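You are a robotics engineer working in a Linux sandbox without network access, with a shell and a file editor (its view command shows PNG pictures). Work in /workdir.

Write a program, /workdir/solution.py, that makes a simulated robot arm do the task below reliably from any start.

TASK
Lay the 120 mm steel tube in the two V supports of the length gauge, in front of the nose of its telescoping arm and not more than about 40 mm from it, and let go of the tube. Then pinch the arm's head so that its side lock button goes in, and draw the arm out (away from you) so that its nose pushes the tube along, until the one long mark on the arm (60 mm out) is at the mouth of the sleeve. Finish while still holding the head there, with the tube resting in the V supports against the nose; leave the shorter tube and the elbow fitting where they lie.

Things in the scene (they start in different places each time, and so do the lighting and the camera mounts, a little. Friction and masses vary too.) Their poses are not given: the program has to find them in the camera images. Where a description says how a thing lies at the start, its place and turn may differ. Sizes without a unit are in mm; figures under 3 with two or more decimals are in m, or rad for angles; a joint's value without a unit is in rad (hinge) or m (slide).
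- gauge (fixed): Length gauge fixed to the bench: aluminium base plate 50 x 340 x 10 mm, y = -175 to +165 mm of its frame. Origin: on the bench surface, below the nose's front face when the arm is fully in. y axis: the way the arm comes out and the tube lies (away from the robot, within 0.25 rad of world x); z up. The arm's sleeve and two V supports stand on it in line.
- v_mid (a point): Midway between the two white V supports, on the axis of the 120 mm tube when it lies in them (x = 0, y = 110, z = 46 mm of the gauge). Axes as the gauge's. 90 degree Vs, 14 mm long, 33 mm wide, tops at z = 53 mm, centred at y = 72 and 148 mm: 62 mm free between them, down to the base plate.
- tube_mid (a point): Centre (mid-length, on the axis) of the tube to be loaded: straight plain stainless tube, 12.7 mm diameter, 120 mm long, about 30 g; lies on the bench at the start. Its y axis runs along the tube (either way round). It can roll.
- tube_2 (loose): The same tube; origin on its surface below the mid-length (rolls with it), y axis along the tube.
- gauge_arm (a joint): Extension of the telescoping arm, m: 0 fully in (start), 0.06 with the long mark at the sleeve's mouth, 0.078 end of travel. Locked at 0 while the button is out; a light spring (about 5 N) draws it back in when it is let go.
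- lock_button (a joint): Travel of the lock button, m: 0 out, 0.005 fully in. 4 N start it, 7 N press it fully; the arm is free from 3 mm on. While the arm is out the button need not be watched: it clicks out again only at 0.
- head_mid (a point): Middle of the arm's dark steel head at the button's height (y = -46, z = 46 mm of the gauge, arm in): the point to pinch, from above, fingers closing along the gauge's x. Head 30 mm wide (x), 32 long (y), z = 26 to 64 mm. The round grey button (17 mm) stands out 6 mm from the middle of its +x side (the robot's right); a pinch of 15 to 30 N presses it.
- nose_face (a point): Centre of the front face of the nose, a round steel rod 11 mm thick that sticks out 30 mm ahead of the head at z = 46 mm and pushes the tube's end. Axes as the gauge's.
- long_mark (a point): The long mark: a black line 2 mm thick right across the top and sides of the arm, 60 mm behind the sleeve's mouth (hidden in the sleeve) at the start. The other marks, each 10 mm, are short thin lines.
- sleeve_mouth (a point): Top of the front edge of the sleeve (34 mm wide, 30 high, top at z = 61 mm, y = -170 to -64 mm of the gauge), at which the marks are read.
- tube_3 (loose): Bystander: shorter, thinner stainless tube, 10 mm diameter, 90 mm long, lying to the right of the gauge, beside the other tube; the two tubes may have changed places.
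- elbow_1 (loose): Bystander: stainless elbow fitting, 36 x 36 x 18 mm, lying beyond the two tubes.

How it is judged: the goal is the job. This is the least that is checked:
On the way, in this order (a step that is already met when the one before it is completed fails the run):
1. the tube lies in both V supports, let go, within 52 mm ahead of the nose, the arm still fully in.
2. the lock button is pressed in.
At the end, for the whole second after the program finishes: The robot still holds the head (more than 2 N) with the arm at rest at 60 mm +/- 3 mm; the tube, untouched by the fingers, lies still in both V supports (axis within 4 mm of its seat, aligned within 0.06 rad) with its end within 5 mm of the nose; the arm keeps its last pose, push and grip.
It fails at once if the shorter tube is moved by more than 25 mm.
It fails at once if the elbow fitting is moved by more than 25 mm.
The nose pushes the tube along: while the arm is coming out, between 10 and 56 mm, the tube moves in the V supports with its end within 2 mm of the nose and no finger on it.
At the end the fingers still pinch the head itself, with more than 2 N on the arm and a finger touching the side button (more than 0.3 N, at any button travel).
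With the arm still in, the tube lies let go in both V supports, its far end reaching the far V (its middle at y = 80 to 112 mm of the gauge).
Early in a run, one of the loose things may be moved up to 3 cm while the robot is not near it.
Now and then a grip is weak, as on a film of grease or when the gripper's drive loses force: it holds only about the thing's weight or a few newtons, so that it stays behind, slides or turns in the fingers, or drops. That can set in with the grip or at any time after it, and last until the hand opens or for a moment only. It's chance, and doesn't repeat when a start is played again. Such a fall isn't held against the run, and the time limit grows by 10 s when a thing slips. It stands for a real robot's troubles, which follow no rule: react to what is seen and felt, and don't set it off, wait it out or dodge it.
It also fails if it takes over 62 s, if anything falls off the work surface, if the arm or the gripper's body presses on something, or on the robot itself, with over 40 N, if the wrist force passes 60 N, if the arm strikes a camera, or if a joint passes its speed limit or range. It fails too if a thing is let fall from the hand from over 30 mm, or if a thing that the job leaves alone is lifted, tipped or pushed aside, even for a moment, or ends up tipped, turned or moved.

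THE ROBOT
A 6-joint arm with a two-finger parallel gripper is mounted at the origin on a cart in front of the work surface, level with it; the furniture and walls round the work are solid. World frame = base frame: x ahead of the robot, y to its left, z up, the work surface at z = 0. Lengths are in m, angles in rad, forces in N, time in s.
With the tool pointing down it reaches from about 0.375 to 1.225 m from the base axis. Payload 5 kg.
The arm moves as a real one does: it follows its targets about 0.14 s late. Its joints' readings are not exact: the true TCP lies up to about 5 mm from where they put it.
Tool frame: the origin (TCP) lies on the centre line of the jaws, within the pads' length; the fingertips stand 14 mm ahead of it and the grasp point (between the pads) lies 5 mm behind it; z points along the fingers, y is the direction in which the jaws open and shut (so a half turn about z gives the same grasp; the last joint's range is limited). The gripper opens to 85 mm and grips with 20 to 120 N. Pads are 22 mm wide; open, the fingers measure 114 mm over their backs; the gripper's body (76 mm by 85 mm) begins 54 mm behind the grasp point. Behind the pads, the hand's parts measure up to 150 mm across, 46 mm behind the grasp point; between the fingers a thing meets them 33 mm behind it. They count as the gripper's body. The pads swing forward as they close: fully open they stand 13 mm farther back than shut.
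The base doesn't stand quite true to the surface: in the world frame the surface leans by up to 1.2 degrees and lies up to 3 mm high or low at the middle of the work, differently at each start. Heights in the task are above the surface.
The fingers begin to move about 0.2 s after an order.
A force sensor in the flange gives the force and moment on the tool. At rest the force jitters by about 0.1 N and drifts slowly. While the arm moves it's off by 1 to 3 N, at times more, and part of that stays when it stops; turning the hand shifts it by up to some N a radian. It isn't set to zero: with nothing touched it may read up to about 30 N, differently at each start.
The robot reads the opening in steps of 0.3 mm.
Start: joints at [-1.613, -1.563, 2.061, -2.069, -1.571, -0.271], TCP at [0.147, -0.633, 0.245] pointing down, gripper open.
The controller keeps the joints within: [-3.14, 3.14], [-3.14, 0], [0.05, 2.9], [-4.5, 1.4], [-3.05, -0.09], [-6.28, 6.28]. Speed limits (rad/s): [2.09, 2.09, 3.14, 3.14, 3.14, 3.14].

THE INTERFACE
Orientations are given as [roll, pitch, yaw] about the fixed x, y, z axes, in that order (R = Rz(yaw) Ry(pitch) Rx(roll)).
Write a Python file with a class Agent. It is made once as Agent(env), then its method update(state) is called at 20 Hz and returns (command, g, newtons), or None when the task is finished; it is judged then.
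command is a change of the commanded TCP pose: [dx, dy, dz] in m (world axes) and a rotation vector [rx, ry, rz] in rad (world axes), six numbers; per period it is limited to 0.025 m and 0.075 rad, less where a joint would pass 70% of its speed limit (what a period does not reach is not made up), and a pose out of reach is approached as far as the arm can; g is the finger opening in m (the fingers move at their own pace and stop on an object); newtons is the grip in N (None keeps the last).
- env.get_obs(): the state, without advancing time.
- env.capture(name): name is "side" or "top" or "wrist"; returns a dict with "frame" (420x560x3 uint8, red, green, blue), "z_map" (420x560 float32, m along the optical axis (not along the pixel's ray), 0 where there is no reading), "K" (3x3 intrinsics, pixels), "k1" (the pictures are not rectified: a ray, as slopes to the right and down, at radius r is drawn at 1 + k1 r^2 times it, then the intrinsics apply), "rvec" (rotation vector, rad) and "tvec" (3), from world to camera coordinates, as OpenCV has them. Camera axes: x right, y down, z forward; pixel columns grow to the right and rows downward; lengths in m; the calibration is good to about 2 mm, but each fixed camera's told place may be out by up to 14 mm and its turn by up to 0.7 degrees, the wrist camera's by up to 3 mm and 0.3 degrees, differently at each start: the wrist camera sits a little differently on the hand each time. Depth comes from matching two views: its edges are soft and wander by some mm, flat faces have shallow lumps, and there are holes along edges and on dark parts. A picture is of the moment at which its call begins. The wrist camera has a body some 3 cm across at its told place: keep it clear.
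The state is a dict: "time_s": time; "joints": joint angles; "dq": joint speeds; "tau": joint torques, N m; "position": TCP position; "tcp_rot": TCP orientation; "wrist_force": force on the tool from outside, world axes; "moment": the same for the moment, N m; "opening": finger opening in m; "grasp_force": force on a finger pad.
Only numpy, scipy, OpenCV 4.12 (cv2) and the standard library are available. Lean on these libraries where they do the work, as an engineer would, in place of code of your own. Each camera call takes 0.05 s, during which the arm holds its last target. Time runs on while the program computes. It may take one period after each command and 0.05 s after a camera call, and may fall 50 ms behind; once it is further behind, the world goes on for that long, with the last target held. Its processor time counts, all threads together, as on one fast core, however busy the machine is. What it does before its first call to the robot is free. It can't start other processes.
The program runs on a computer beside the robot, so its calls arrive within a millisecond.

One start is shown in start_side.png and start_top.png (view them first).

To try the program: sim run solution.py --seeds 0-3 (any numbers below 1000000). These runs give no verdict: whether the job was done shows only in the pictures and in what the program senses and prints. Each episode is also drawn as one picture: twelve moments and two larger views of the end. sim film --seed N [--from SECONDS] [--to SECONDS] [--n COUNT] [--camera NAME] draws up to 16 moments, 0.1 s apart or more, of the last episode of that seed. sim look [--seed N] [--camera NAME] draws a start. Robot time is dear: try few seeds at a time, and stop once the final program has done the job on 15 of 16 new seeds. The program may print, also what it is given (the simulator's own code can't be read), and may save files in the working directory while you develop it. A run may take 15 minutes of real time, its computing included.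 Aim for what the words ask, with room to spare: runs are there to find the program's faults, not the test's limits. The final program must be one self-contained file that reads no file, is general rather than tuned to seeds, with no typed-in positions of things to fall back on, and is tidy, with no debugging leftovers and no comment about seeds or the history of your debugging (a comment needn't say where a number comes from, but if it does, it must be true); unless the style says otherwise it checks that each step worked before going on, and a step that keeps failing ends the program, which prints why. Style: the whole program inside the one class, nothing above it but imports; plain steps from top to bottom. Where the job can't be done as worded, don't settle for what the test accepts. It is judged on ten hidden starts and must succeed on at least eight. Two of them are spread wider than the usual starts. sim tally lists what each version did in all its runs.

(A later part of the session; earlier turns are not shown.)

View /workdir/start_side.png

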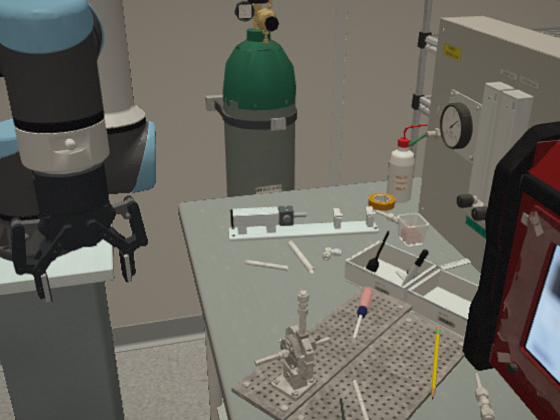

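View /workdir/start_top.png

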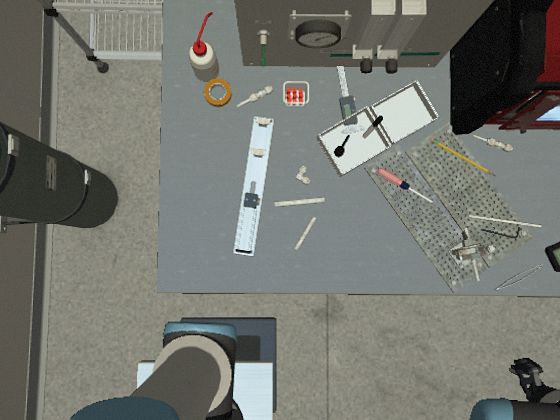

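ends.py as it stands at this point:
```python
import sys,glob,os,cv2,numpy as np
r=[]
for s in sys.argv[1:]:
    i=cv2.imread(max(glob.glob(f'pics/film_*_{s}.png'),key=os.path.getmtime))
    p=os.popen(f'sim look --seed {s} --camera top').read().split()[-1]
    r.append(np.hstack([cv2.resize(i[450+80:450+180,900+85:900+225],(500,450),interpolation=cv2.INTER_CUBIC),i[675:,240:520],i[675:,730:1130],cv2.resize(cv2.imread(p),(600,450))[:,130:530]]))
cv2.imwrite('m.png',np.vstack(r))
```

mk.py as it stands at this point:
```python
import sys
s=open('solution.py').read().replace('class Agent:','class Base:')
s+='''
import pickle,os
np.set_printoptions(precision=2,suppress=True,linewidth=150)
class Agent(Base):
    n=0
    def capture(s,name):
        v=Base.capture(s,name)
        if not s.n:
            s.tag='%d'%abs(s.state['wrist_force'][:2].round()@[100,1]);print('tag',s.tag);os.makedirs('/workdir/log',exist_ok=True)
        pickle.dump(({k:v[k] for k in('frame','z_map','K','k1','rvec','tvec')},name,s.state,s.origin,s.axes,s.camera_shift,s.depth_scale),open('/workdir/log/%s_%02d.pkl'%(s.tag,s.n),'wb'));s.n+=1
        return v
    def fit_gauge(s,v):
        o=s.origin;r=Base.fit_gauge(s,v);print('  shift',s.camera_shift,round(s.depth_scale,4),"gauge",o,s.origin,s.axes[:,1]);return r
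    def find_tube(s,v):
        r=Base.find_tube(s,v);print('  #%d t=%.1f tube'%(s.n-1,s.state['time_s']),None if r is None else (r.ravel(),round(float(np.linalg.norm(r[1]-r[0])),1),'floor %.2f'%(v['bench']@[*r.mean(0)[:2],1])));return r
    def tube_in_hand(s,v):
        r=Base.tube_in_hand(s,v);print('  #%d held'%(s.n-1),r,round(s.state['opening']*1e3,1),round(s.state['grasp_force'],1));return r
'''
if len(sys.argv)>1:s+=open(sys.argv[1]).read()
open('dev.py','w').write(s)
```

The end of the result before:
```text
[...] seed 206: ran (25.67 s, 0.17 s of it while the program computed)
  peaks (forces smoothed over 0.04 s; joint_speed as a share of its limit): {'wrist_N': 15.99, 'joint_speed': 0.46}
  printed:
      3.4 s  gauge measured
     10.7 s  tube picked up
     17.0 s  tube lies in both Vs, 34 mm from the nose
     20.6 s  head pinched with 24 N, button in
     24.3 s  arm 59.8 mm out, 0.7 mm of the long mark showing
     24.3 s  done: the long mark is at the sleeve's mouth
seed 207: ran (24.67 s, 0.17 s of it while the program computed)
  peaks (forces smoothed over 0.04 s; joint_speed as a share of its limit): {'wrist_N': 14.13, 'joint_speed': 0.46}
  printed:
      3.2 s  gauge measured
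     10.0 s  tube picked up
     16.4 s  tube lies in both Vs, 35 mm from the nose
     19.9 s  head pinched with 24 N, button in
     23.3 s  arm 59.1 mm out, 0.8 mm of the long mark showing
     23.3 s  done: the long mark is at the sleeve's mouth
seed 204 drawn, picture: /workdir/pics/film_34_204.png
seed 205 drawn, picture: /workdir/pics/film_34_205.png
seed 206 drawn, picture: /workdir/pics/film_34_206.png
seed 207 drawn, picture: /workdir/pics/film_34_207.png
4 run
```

```bash
cd /workdir; sim run solution.py --seeds 208-211;  sim run solution.py --seeds 212-215; for k in 0 1 2 3; do python3 ends.py $(seq $((200+4*k)) $((203+4*k))); mv m.png end$k.png; done
```

View /workdir/end0.png

View /workdir/end1.png

View /workdir/end2.png

View /workdir/end3.png

```text
seed 208: ran (25.27 s, 0.12 s of it while the program computed)
  peaks (forces smoothed over 0.04 s; joint_speed as a share of its limit): {'wrist_N': 14.67, 'joint_speed': 0.46}
  printed:
      3.4 s  gauge measured
     11.0 s  tube picked up
     17.0 s  tube lies in both Vs, 36 mm from the nose
     20.5 s  head pinched with 24 N, button in
     23.9 s  arm 59.1 mm out, 0.6 mm of the long mark showing
     23.9 s  done: the long mark is at the sleeve's mouth
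seed 209: ran (33.87 s, 0.17 s of it while the program computed)
  peaks (forces smoothed over 0.04 s; joint_speed as a share of its limit): {'wrist_N': 12.85, 'joint_speed': 0.51}
  printed:
      3.1 s  gauge measured
     10.9 s  the tube is not in the fingers
     19.6 s  tube picked up
     25.6 s  tube lies in both Vs, 34 mm from the nose
     29.1 s  head pinched with 24 N, button in
     32.5 s  arm 58.1 mm out, 0.7 mm of the long mark showing
     32.5 s  done: the long mark is at the sleeve's mouth
seed 210: ran (26.98 s, 0.18 s of it while the program computed)
  peaks (forces smoothed over 0.04 s; joint_speed as a share of its limit): {'wrist_N': 15.08, 'joint_speed': 0.45}
  printed:
      3.4 s  gauge measured
     11.7 s  tube picked up
     18.7 s  tube lies in both Vs, 35 mm from the nose
     22.2 s  head pinched with 24 N, button in
     25.6 s  arm 59.8 mm out, 0.6 mm of the long mark showing
     25.6 s  done: the long mark is at the sleeve's mouth
seed 211: ran (24.48 s, 0.13 s of it while the program computed)
  peaks (forces smoothed over 0.04 s; joint_speed as a share of its limit): {'wrist_N': 19.43, 'joint_speed': 0.48}
  printed:
      3.2 s  gauge measured
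     10.2 s  tube picked up
     16.2 s  tube lies in both Vs, 35 mm from the nose
     19.7 s  head pinched with 24 N, button in
     23.1 s  arm 59.4 mm out, 0.6 mm of the long mark showing
     23.1 s  done: the long mark is at the sleeve's mouth
seed 208 drawn, picture: /workdir/pics/film_38_208.png
seed 209 drawn, picture: /workdir/pics/film_38_209.png
seed 210 drawn, picture: /workdir/pics/film_38_210.png
seed 211 drawn, picture: /workdir/pics/film_38_211.png
4 run
seed 212: ran (24.92 s, 0.17 s of it while the program computed)
  peaks (forces smoothed over 0.04 s; joint_speed as a share of its limit): {'wrist_N': 20.06, 'joint_speed': 0.51}
  printed:
      3.1 s  gauge measured
     10.5 s  tube picked up
     16.6 s  tube lies in both Vs, 35 mm from the nose
     20.2 s  head pinched with 24 N, button in
     23.6 s  arm 59.9 mm out, 0.7 mm of the long mark showing
     23.6 s  done: the long mark is at the sleeve's mouth
seed 213: ran (24.03 s, 0.18 s of it while the program computed)
  peaks (forces smoothed over 0.04 s; joint_speed as a share of its limit): {'wrist_N': 14.92, 'joint_speed': 0.49}
  printed:
      3.0 s  gauge measured
     10.0 s  tube picked up
     15.7 s  tube lies in both Vs, 35 mm from the nose
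     19.3 s  head pinched with 24 N, button in
     22.7 s  arm 60.6 mm out, 0.6 mm of the long mark showing
     22.7 s  done: the long mark is at the sleeve's mouth
seed 214: ran (25.43 s, 0.18 s of it while the program computed)
  peaks (forces smoothed over 0.04 s; joint_speed as a share of its limit): {'wrist_N': 18.88, 'joint_speed': 0.49}
  printed:
      3.4 s  gauge measured
     10.9 s  tube picked up
     17.1 s  tube lies in both Vs, 35 mm from the nose
     20.7 s  head pinched with 24 N, button in
     24.1 s  arm 59.6 mm out, 0.5 mm of the long mark showing
     24.1 s  done: the long mark is at the sleeve's mouth
seed 215: ran (24.66 s, 0.16 s of it while the program computed)
  peaks (forces smoothed over 0.04 s; joint_speed as a share of its limit): {'wrist_N': 20.3, 'joint_speed': 0.44}
  printed:
      3.3 s  gauge measured
     10.1 s  tube picked up
     16.4 s  tube lies in both Vs, 35 mm from the nose
     19.9 s  head pinched with 25 N, button in
     23.3 s  arm 58.4 mm out, 0.7 mm of the long mark showing
     23.3 s  done: the long mark is at the sleeve's mouth
seed 212 drawn, picture: /workdir/pics/film_42_212.png
seed 213 drawn, picture: /workdir/pics/film_42_213.png
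seed 214 drawn, picture: /workdir/pics/film_42_214.png
seed 215 drawn, picture: /workdir/pics/film_42_215.png
4 run
```

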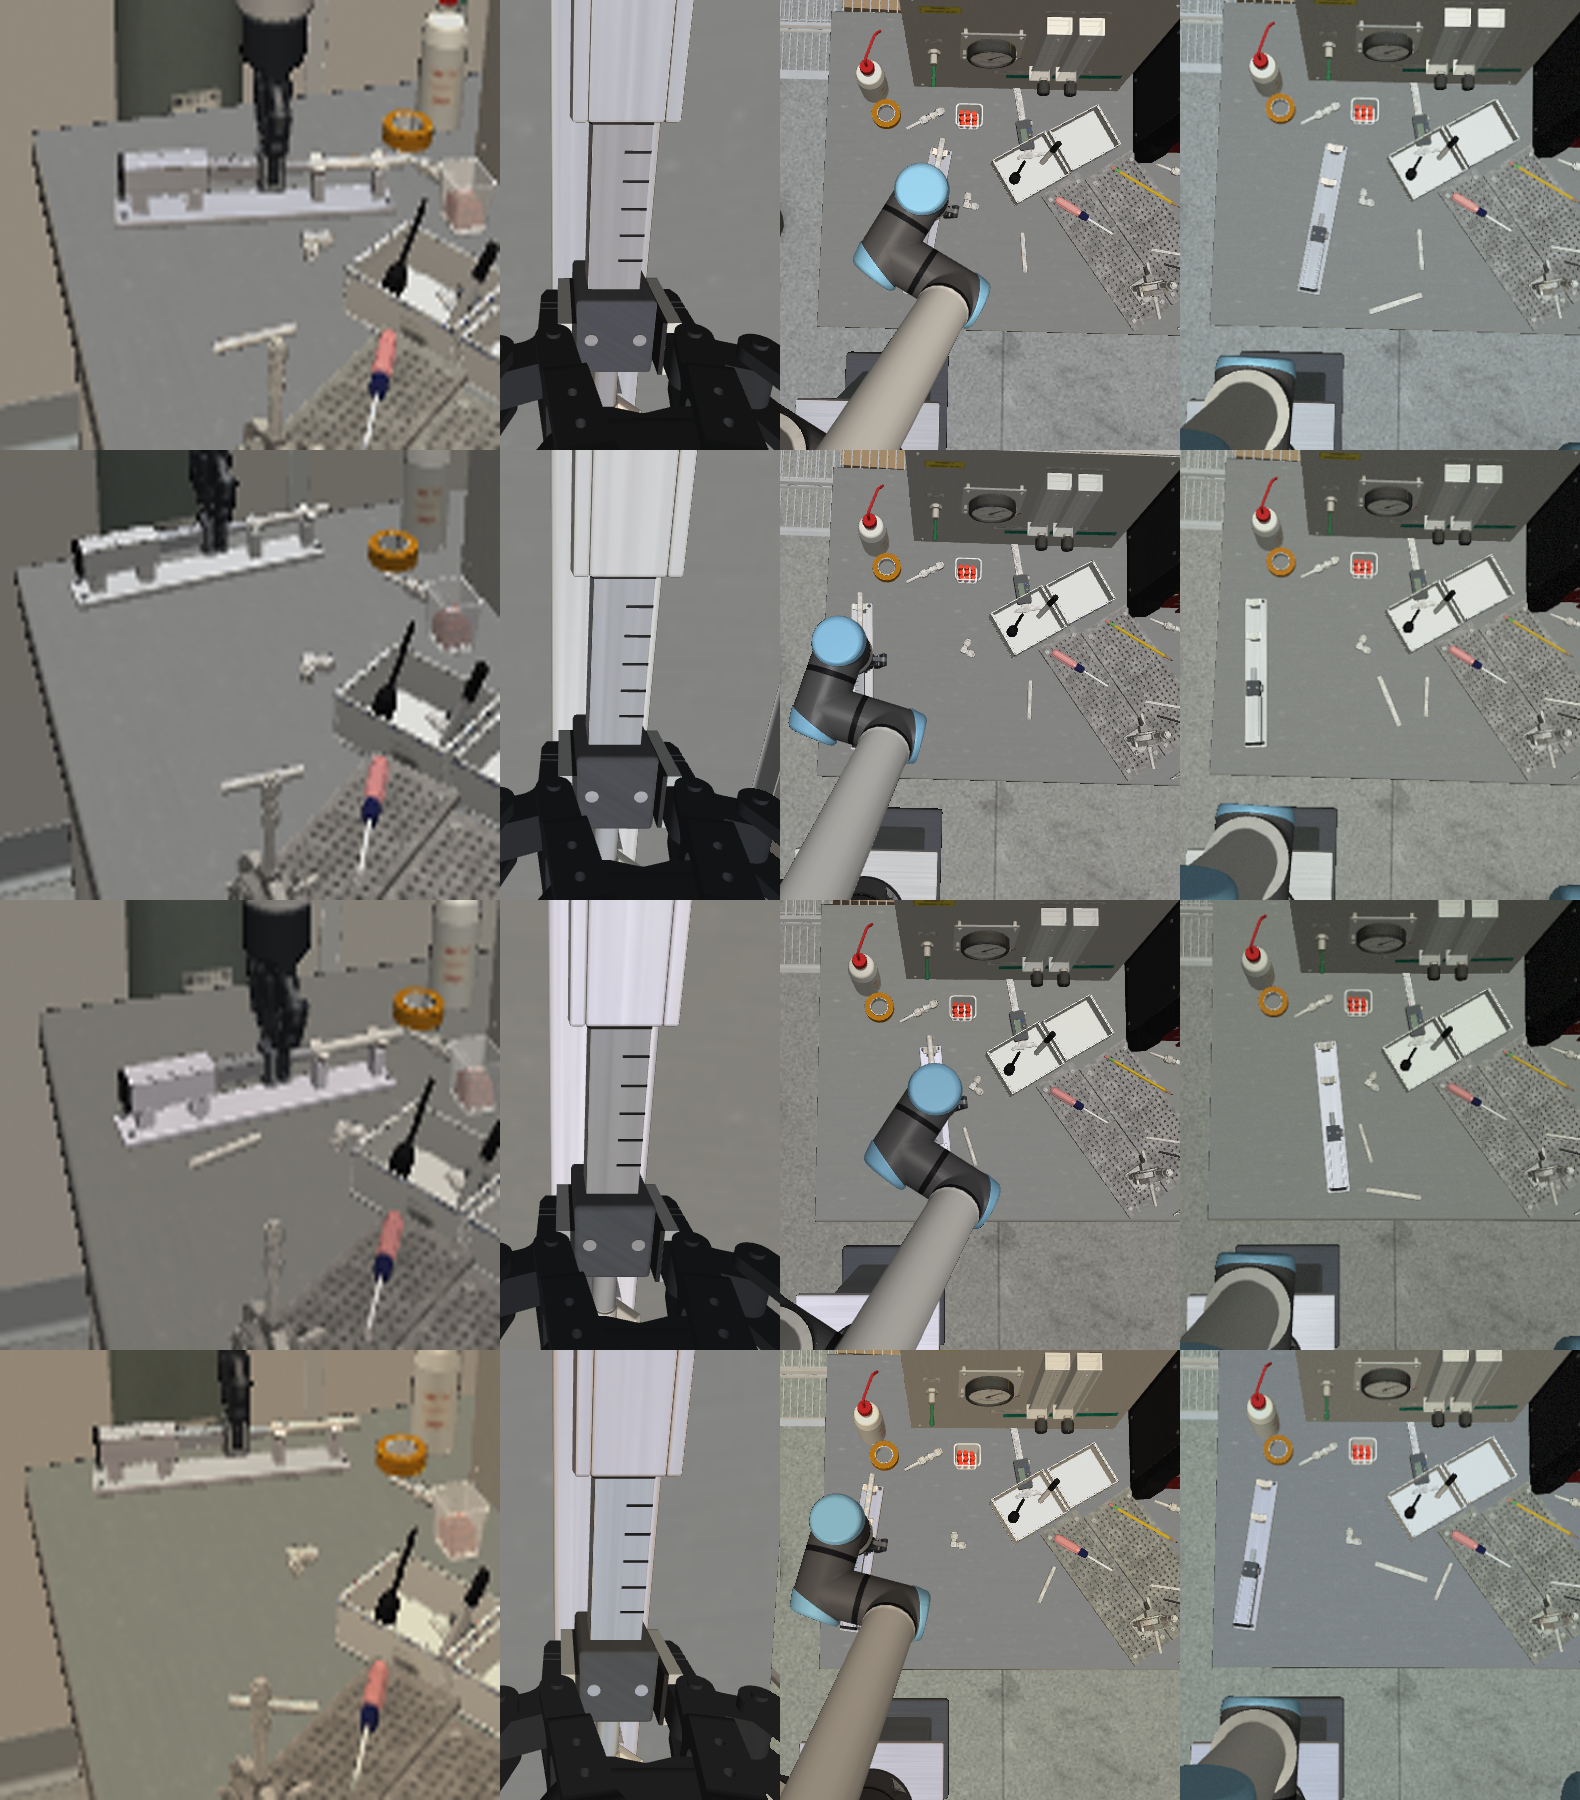

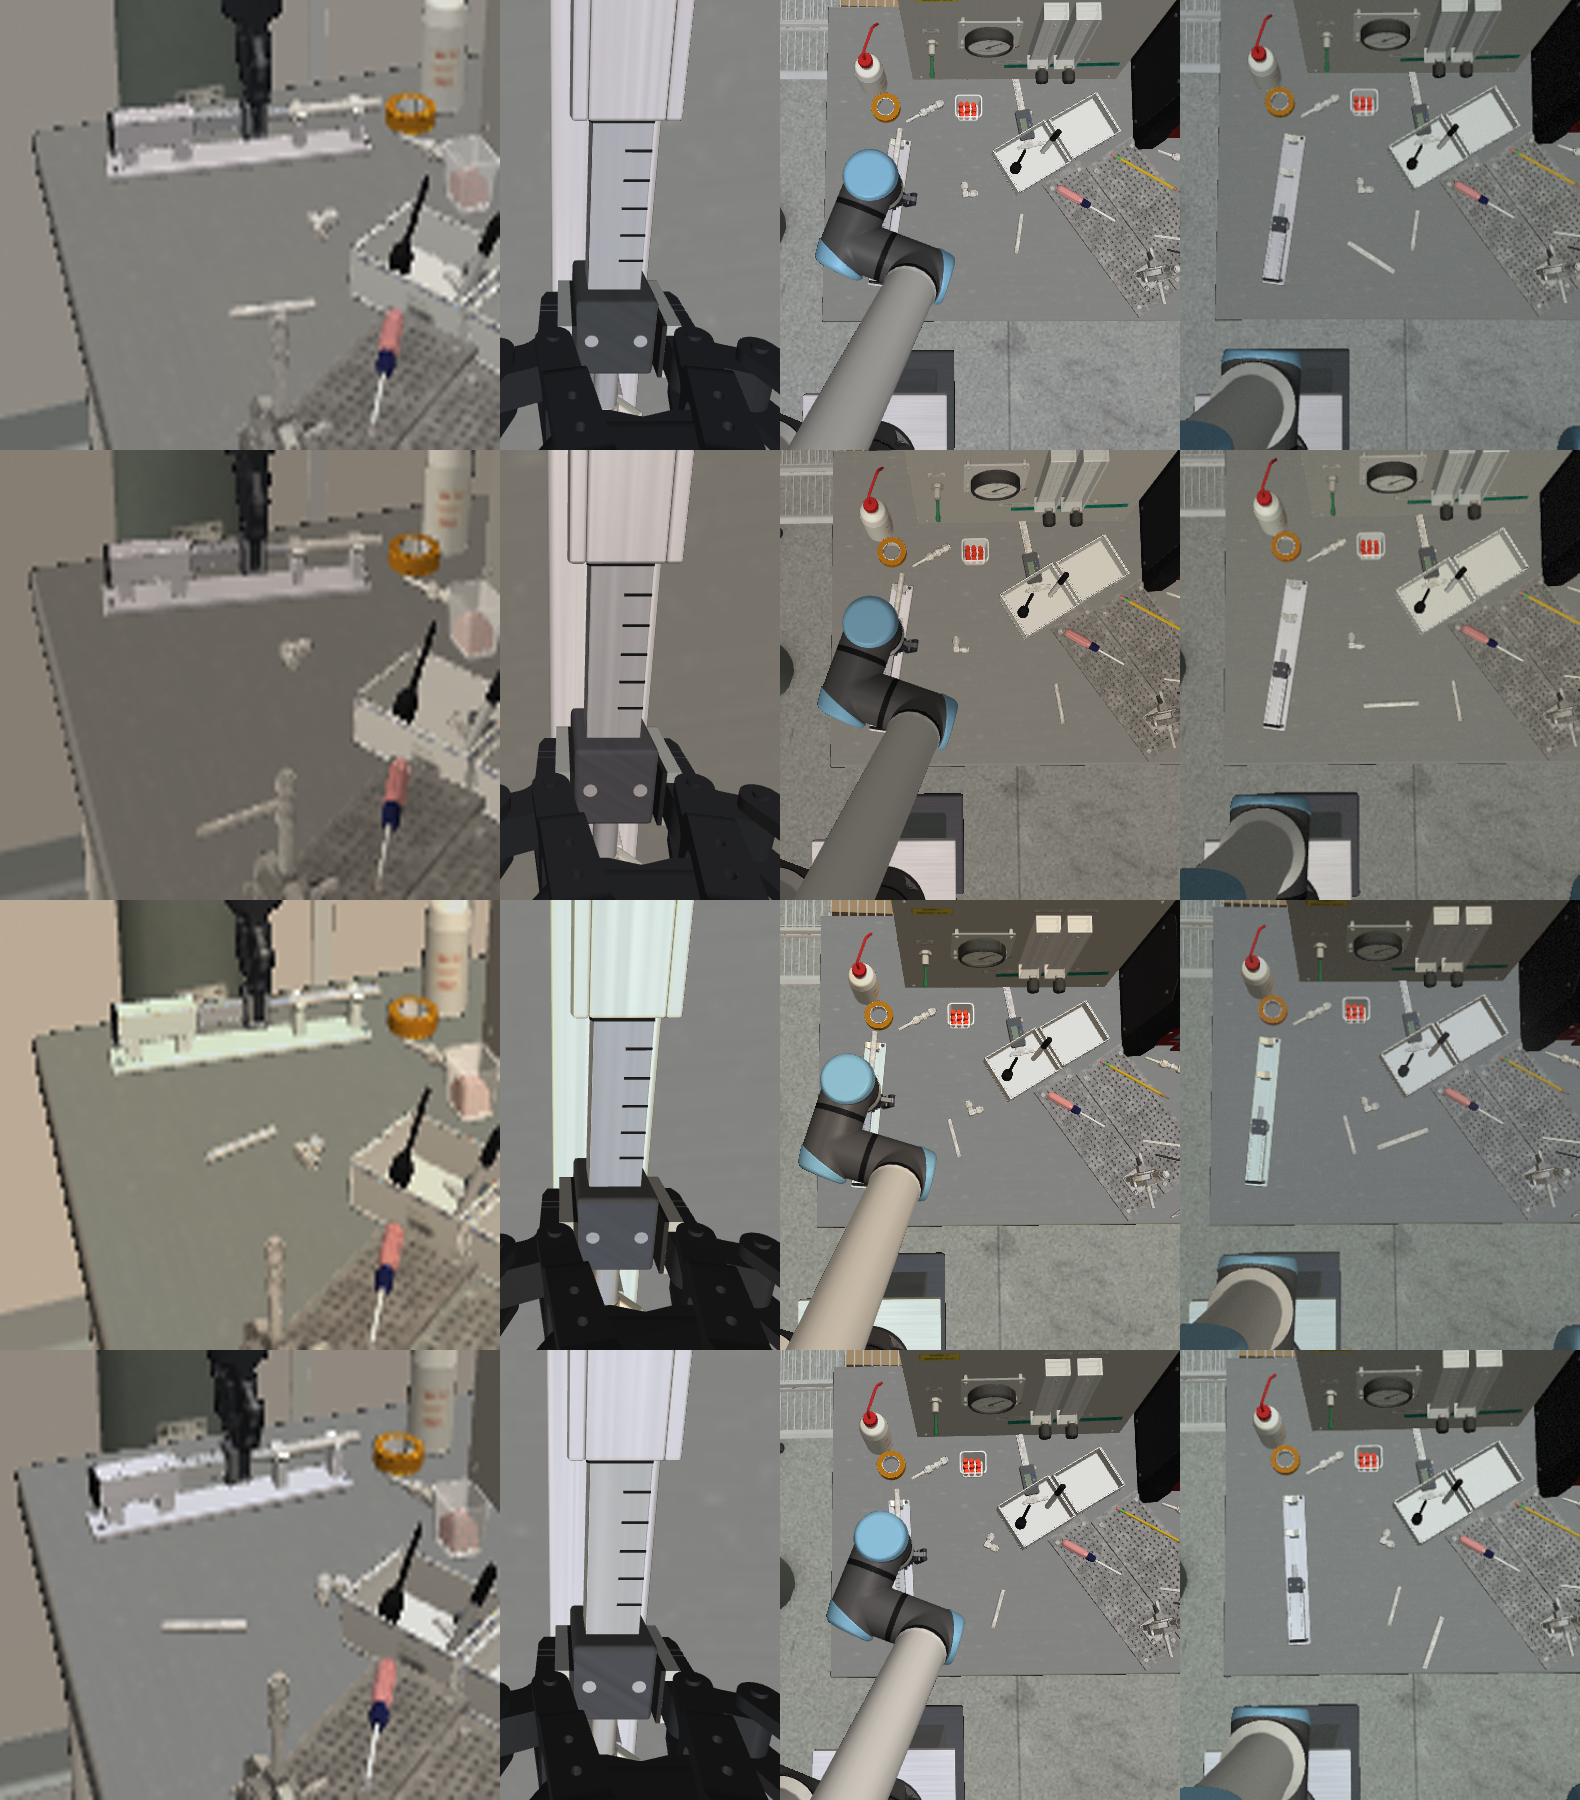

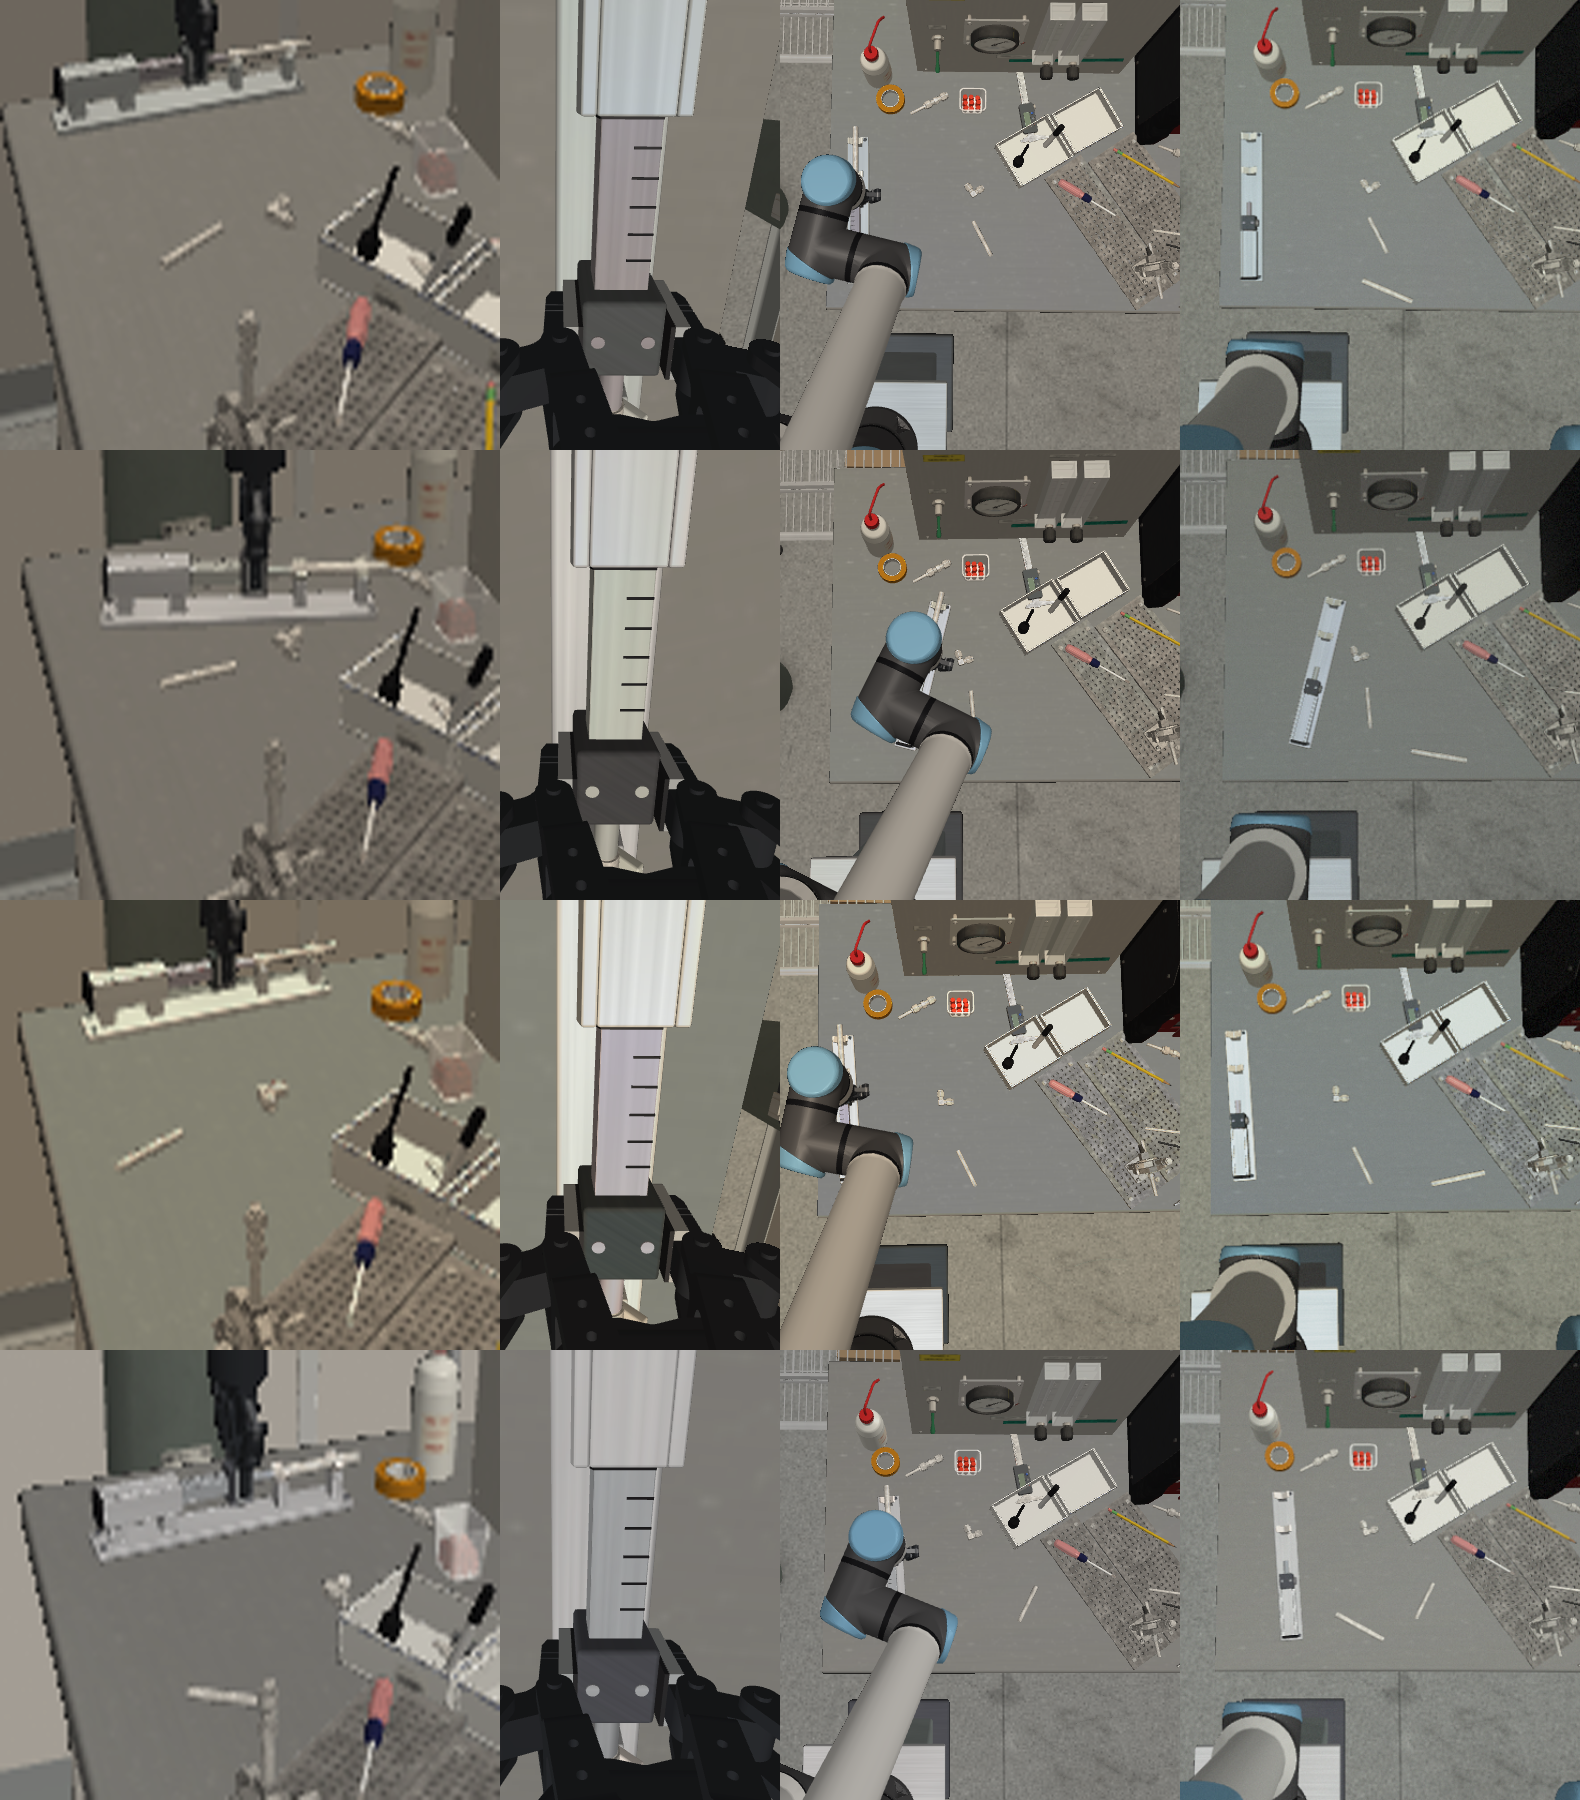

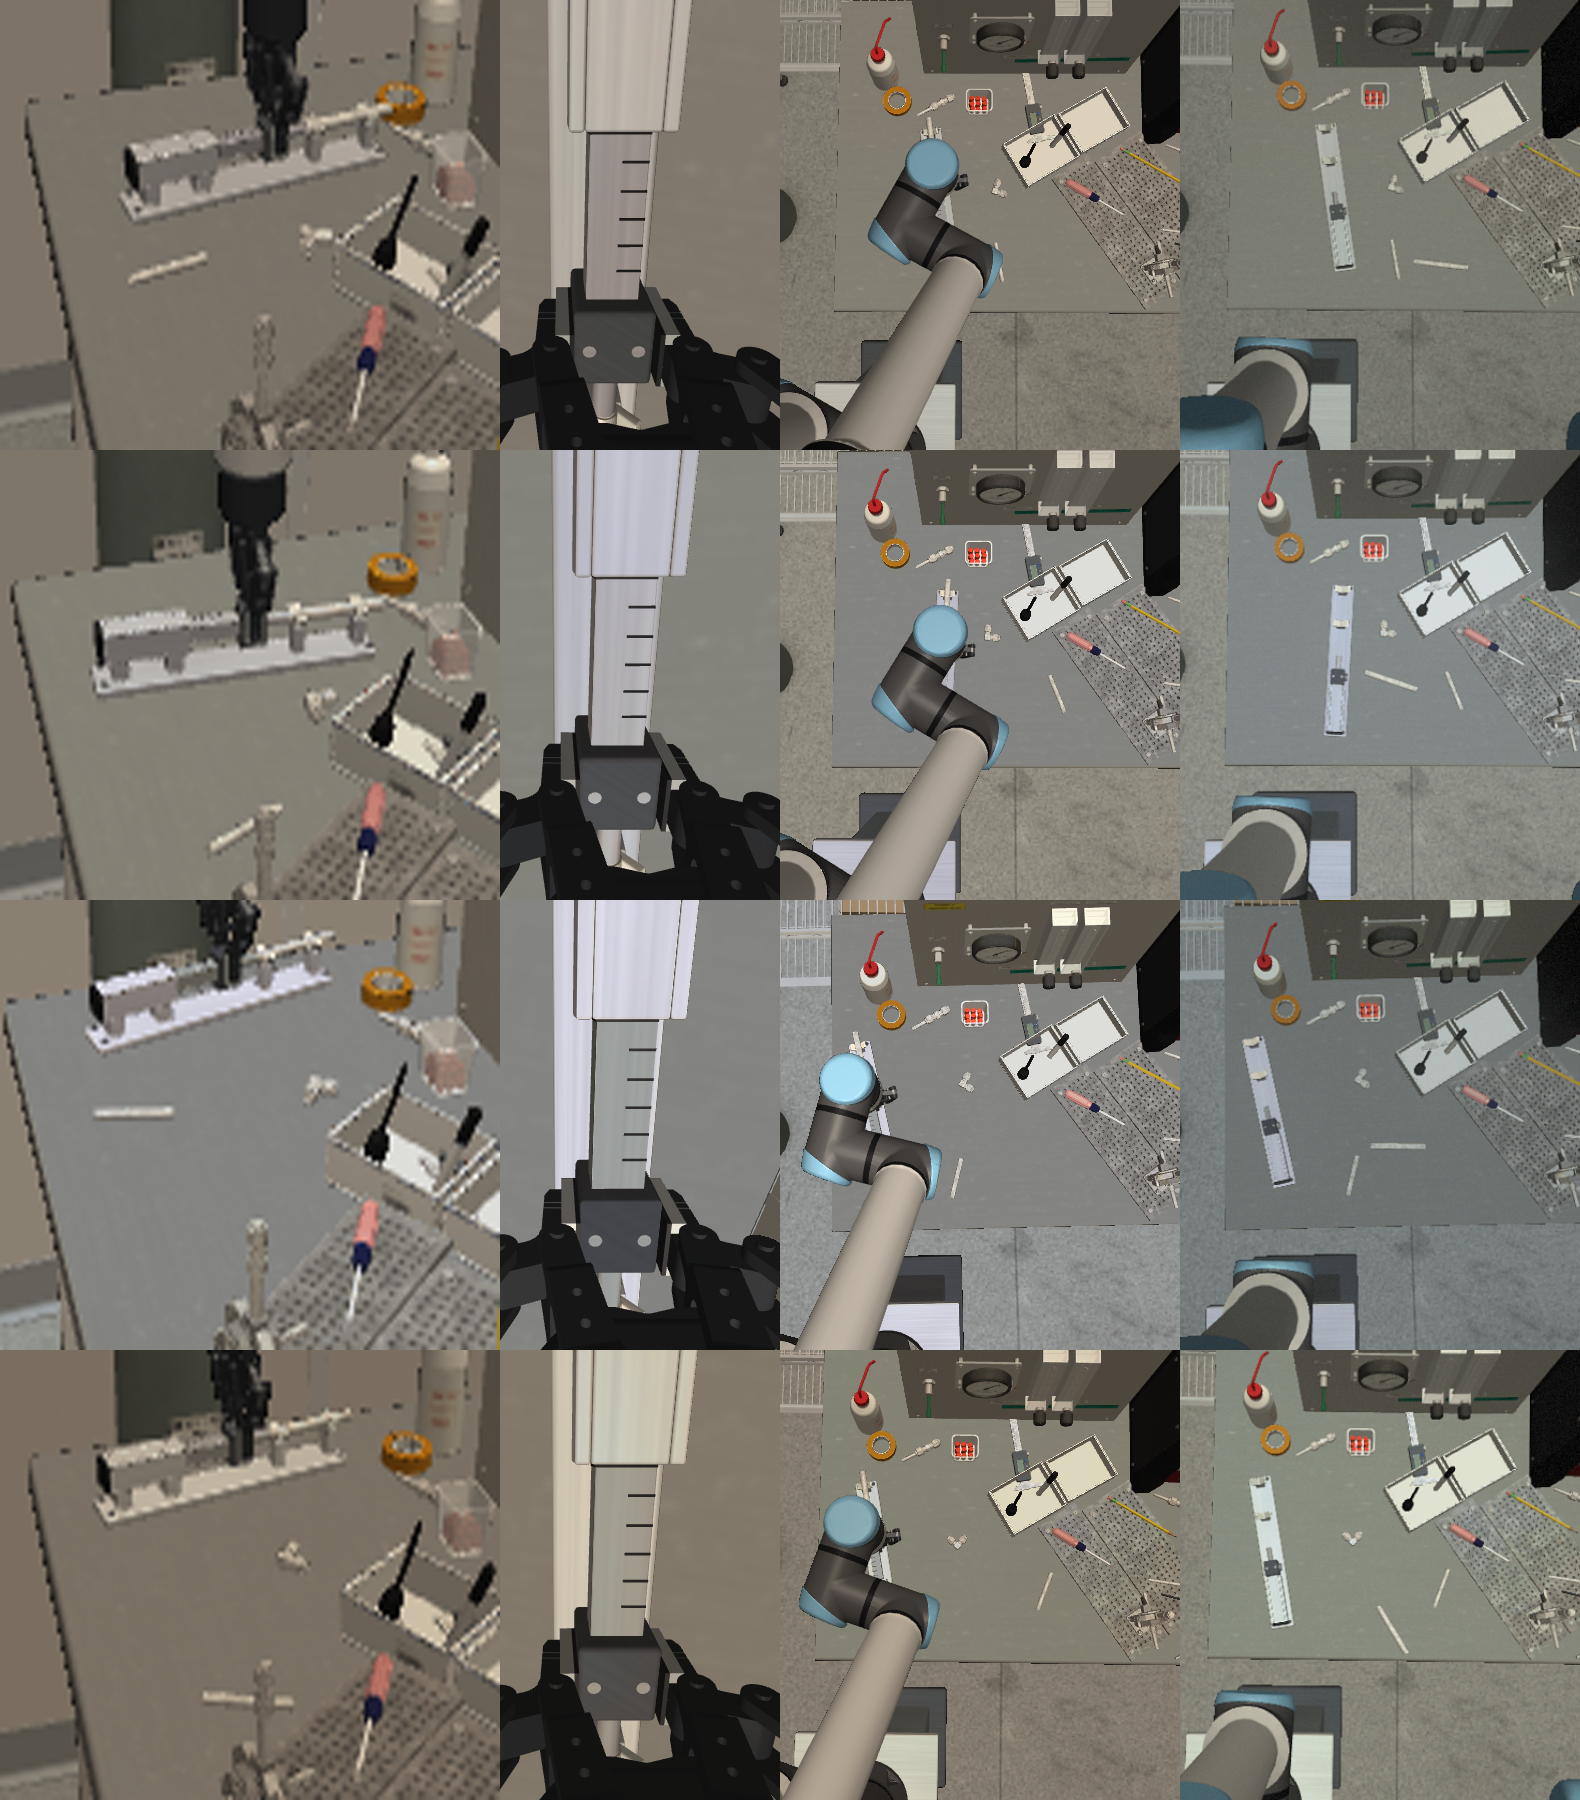

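```bash
cd /workdir; cat > x5.txt <<'E'
    def lay_tube(s,p):
        s.tube_in_hand((yield from s.look()));raise RuntimeError('pick test over')
E
python3 mk.py x5.txt; sim run dev.py --seeds 103,209; sim tally | tail -30
```

```text
seed 103: ran (12.27 s, 0.17 s of it while the program computed)
  peaks (forces smoothed over 0.04 s; joint_speed as a share of its limit): {'wrist_N': 3.73, 'joint_speed': 0.44}
  printed:
    tag 400
      shift [-0.3  -1.95 -0.15] 1.0022 gauge [572. -68.   0.] [565.25 -89.38  -2.45] [0.98 0.18 0.01]
      3.2 s  gauge measured
      #3 t=4.9 tube (array([ 297.47, -191.27,    6.27,  184.48, -223.63,    6.37]), 117.5, 'floor -0.10')
      #4 t=6.7 tube (array([ 298.15, -190.76,    6.39,  184.3 , -223.35,    6.16]), 118.4, 'floor -0.01')
     10.6 s  tube picked up
      #5 held (array([-0.01, -0.09,  9.35]), array([ 1., -0.,  0.])) 11.0 39.4
     10.9 s  stopped: pick test over
seed 209: ran (12.45 s, 0.15 s of it while the program computed)
  peaks (forces smoothed over 0.04 s; joint_speed as a share of its limit): {'wrist_N': 3.58, 'joint_speed': 0.51}
  printed:
    tag 901
      shift [-1.65  0.    1.2 ] 0.9978 gauge [ 560. -108.    0.] [555.06 -88.19   1.34] [ 0.97 -0.24 -0.02]
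      3.1 s  gauge measured
      #3 t=4.8 tube (array([ 350.72, -139.09,    6.23,  233.99, -146.56,    6.23]), 117.0, 'floor -0.83')
      #4 t=6.8 tube (array([ 350.46, -137.94,    6.29,  233.68, -145.85,    6.24]), 117.1, 'floor -1.38')
     10.8 s  tube picked up
      #5 held (array([-0.03, -0.28,  9.53]), array([ 1., -0., -0.])) 11.0 39.5
     11.1 s  stopped: pick test over
seed 103 drawn, picture: /workdir/pics/film_44_103.png
seed 209 drawn, picture: /workdir/pics/film_44_209.png
2 run
version 1, dump.py: 2 runs, on seeds 0-1; peak wrist force 0 N, highest fall 0 mm, largest shift of a thing to be left alone 3 mm
version 2, dump.py: 1 runs, on seeds 1; peak wrist force 1 N, highest fall 0 mm, largest shift of a thing to be left alone 1 mm
version 3, dev.py: 2 runs, on seeds 2-3; peak wrist force 27 N, highest fall 0 mm, largest shift of a thing to be left alone 0 mm
version 4, dev.py: 4 runs, on seeds 0-3; peak wrist force 23 N, highest fall 0 mm, largest shift of a thing to be left alone 2 mm
version 5, dev.py: 4 runs, on seeds 1,4-5,12; peak wrist force 25 N, highest fall 0 mm, largest shift of a thing to be left alone 2 mm
version 6, dev.py: 4 runs, on seeds 0,2-4; peak wrist force 16 N, highest fall 50 mm, largest shift of a thing to be left alone 129 mm
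version 7, dev.py: 4 runs, on seeds 0,2-4; peak wrist force 18 N, highest fall 47 mm, largest shift of a thing to be left alone 122 mm
version 8, dev.py: 1 runs, on seeds 0; peak wrist force 4 N, highest fall 0 mm, largest shift of a thing to be left alone 2 mm
version 9, solution.py: 4 runs, on seeds 100-103; peak wrist force 20 N, highest fall 0 mm, largest shift of a thing to be left alone 3 mm
version 10, solution.py as it stands: 16 runs, on seeds 200-215; peak wrist force 24 N, highest fall 0 mm, largest shift of a thing to be left alone 3 mm
version 11, dev.py: 2 runs, on seeds 103,209; peak wrist force 4 N, highest fall 0 mm, largest shift of a thing to be left alone 2 mm
```

```bash
cd /workdir; python3 -c "
import cv2,numpy as np
r=[]
for s in (0,2):
    i=cv2.imread(f'pics/film_21_{s}.png')
    t=[cv2.resize(i[y*225+80:y*225+180,x*300+85:x*300+225],(420,300),interpolation=cv2.INTER_CUBIC) for y in range(3) for x in range(4)]
    r+=[np.hstack(t[1:5]),np.hstack(t[5:9])]
cv2.imwrite('m.png',np.vstack(r))"
```

View /workdir/m.png

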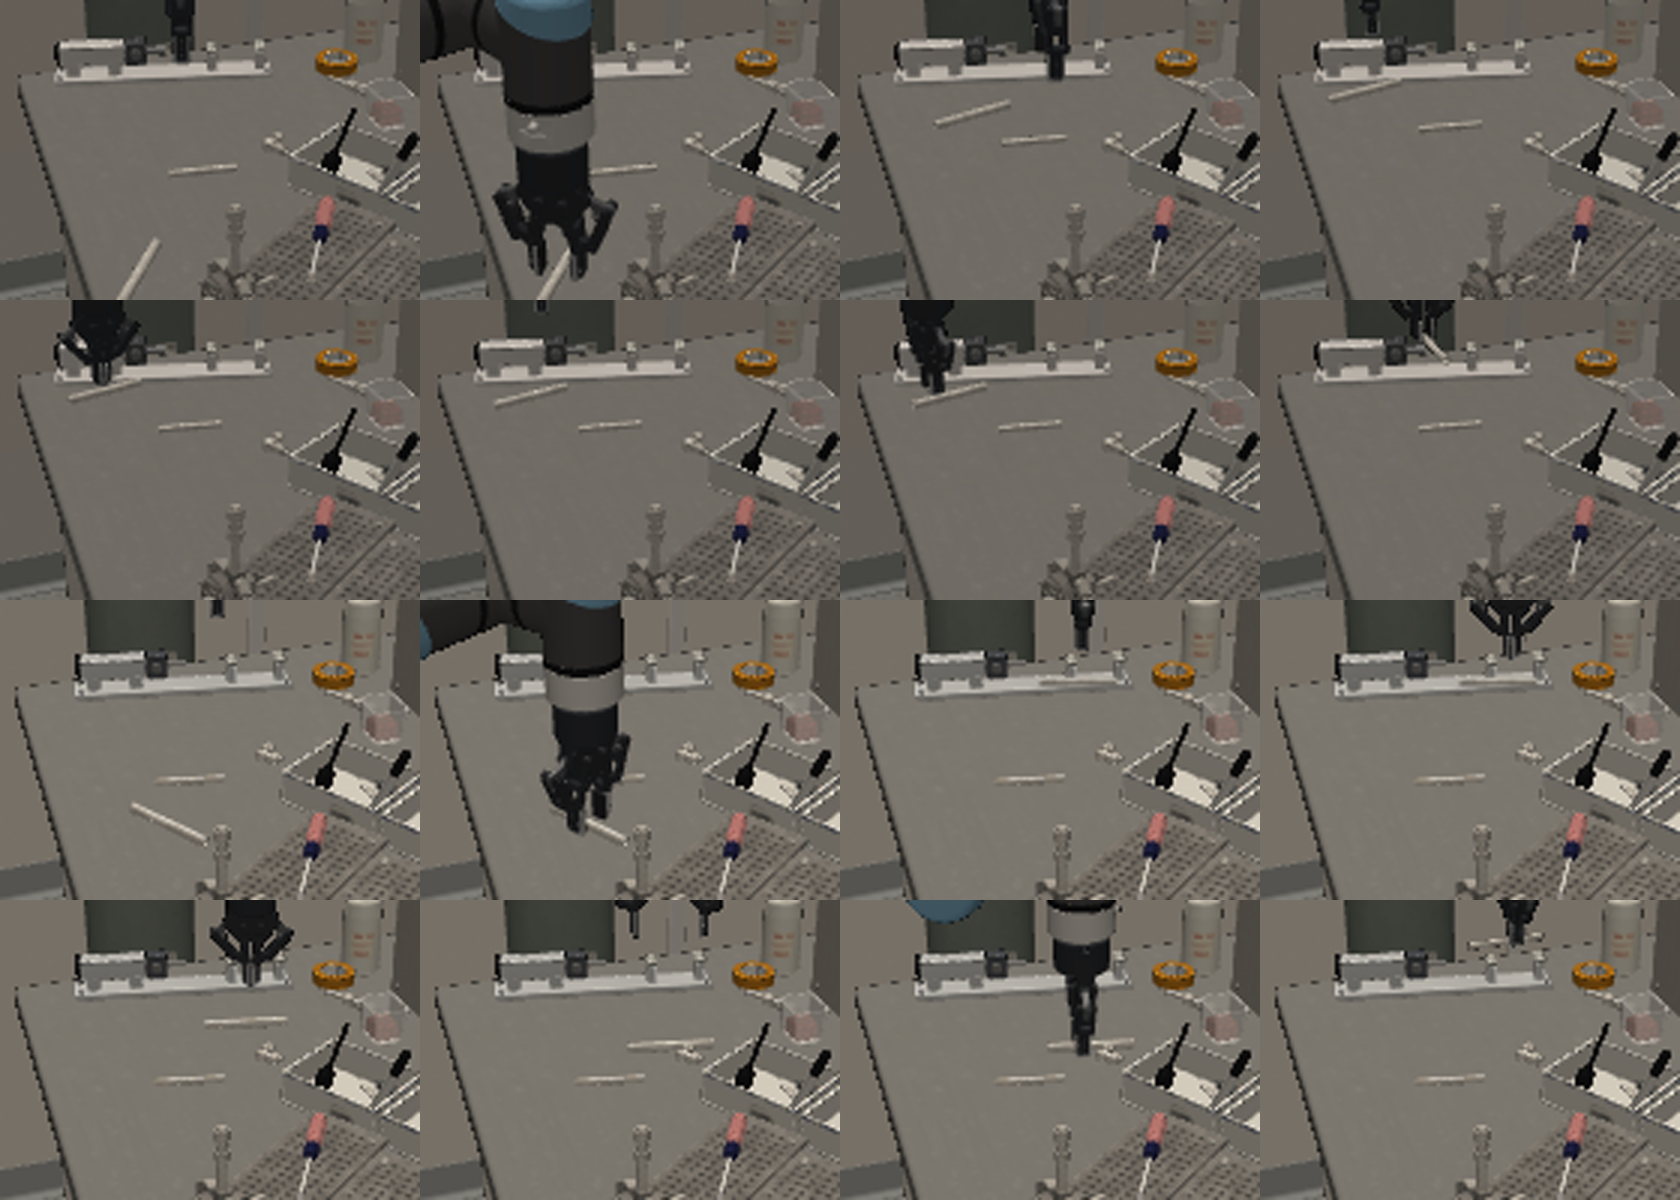

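```bash
cd /workdir; rm -rf log __pycache__ d0_*.pkl w1.pkl an*.py e[1-6].py ed.py x?.txt dev.py dump.py mk.py off.py viz.py ends.py m.png m2.png end?.png; ls; grep -nE "seed|pickle|open\(" solution.py; sim tally | grep "as it stands"
```

```text
pics
solution.py
start_side.png
start_top.png
version 10, solution.py as it stands: 16 runs, on seeds 200-215; peak wrist force 24 N, highest fall 0 mm, largest shift of a thing to be left alone 3 mm
```

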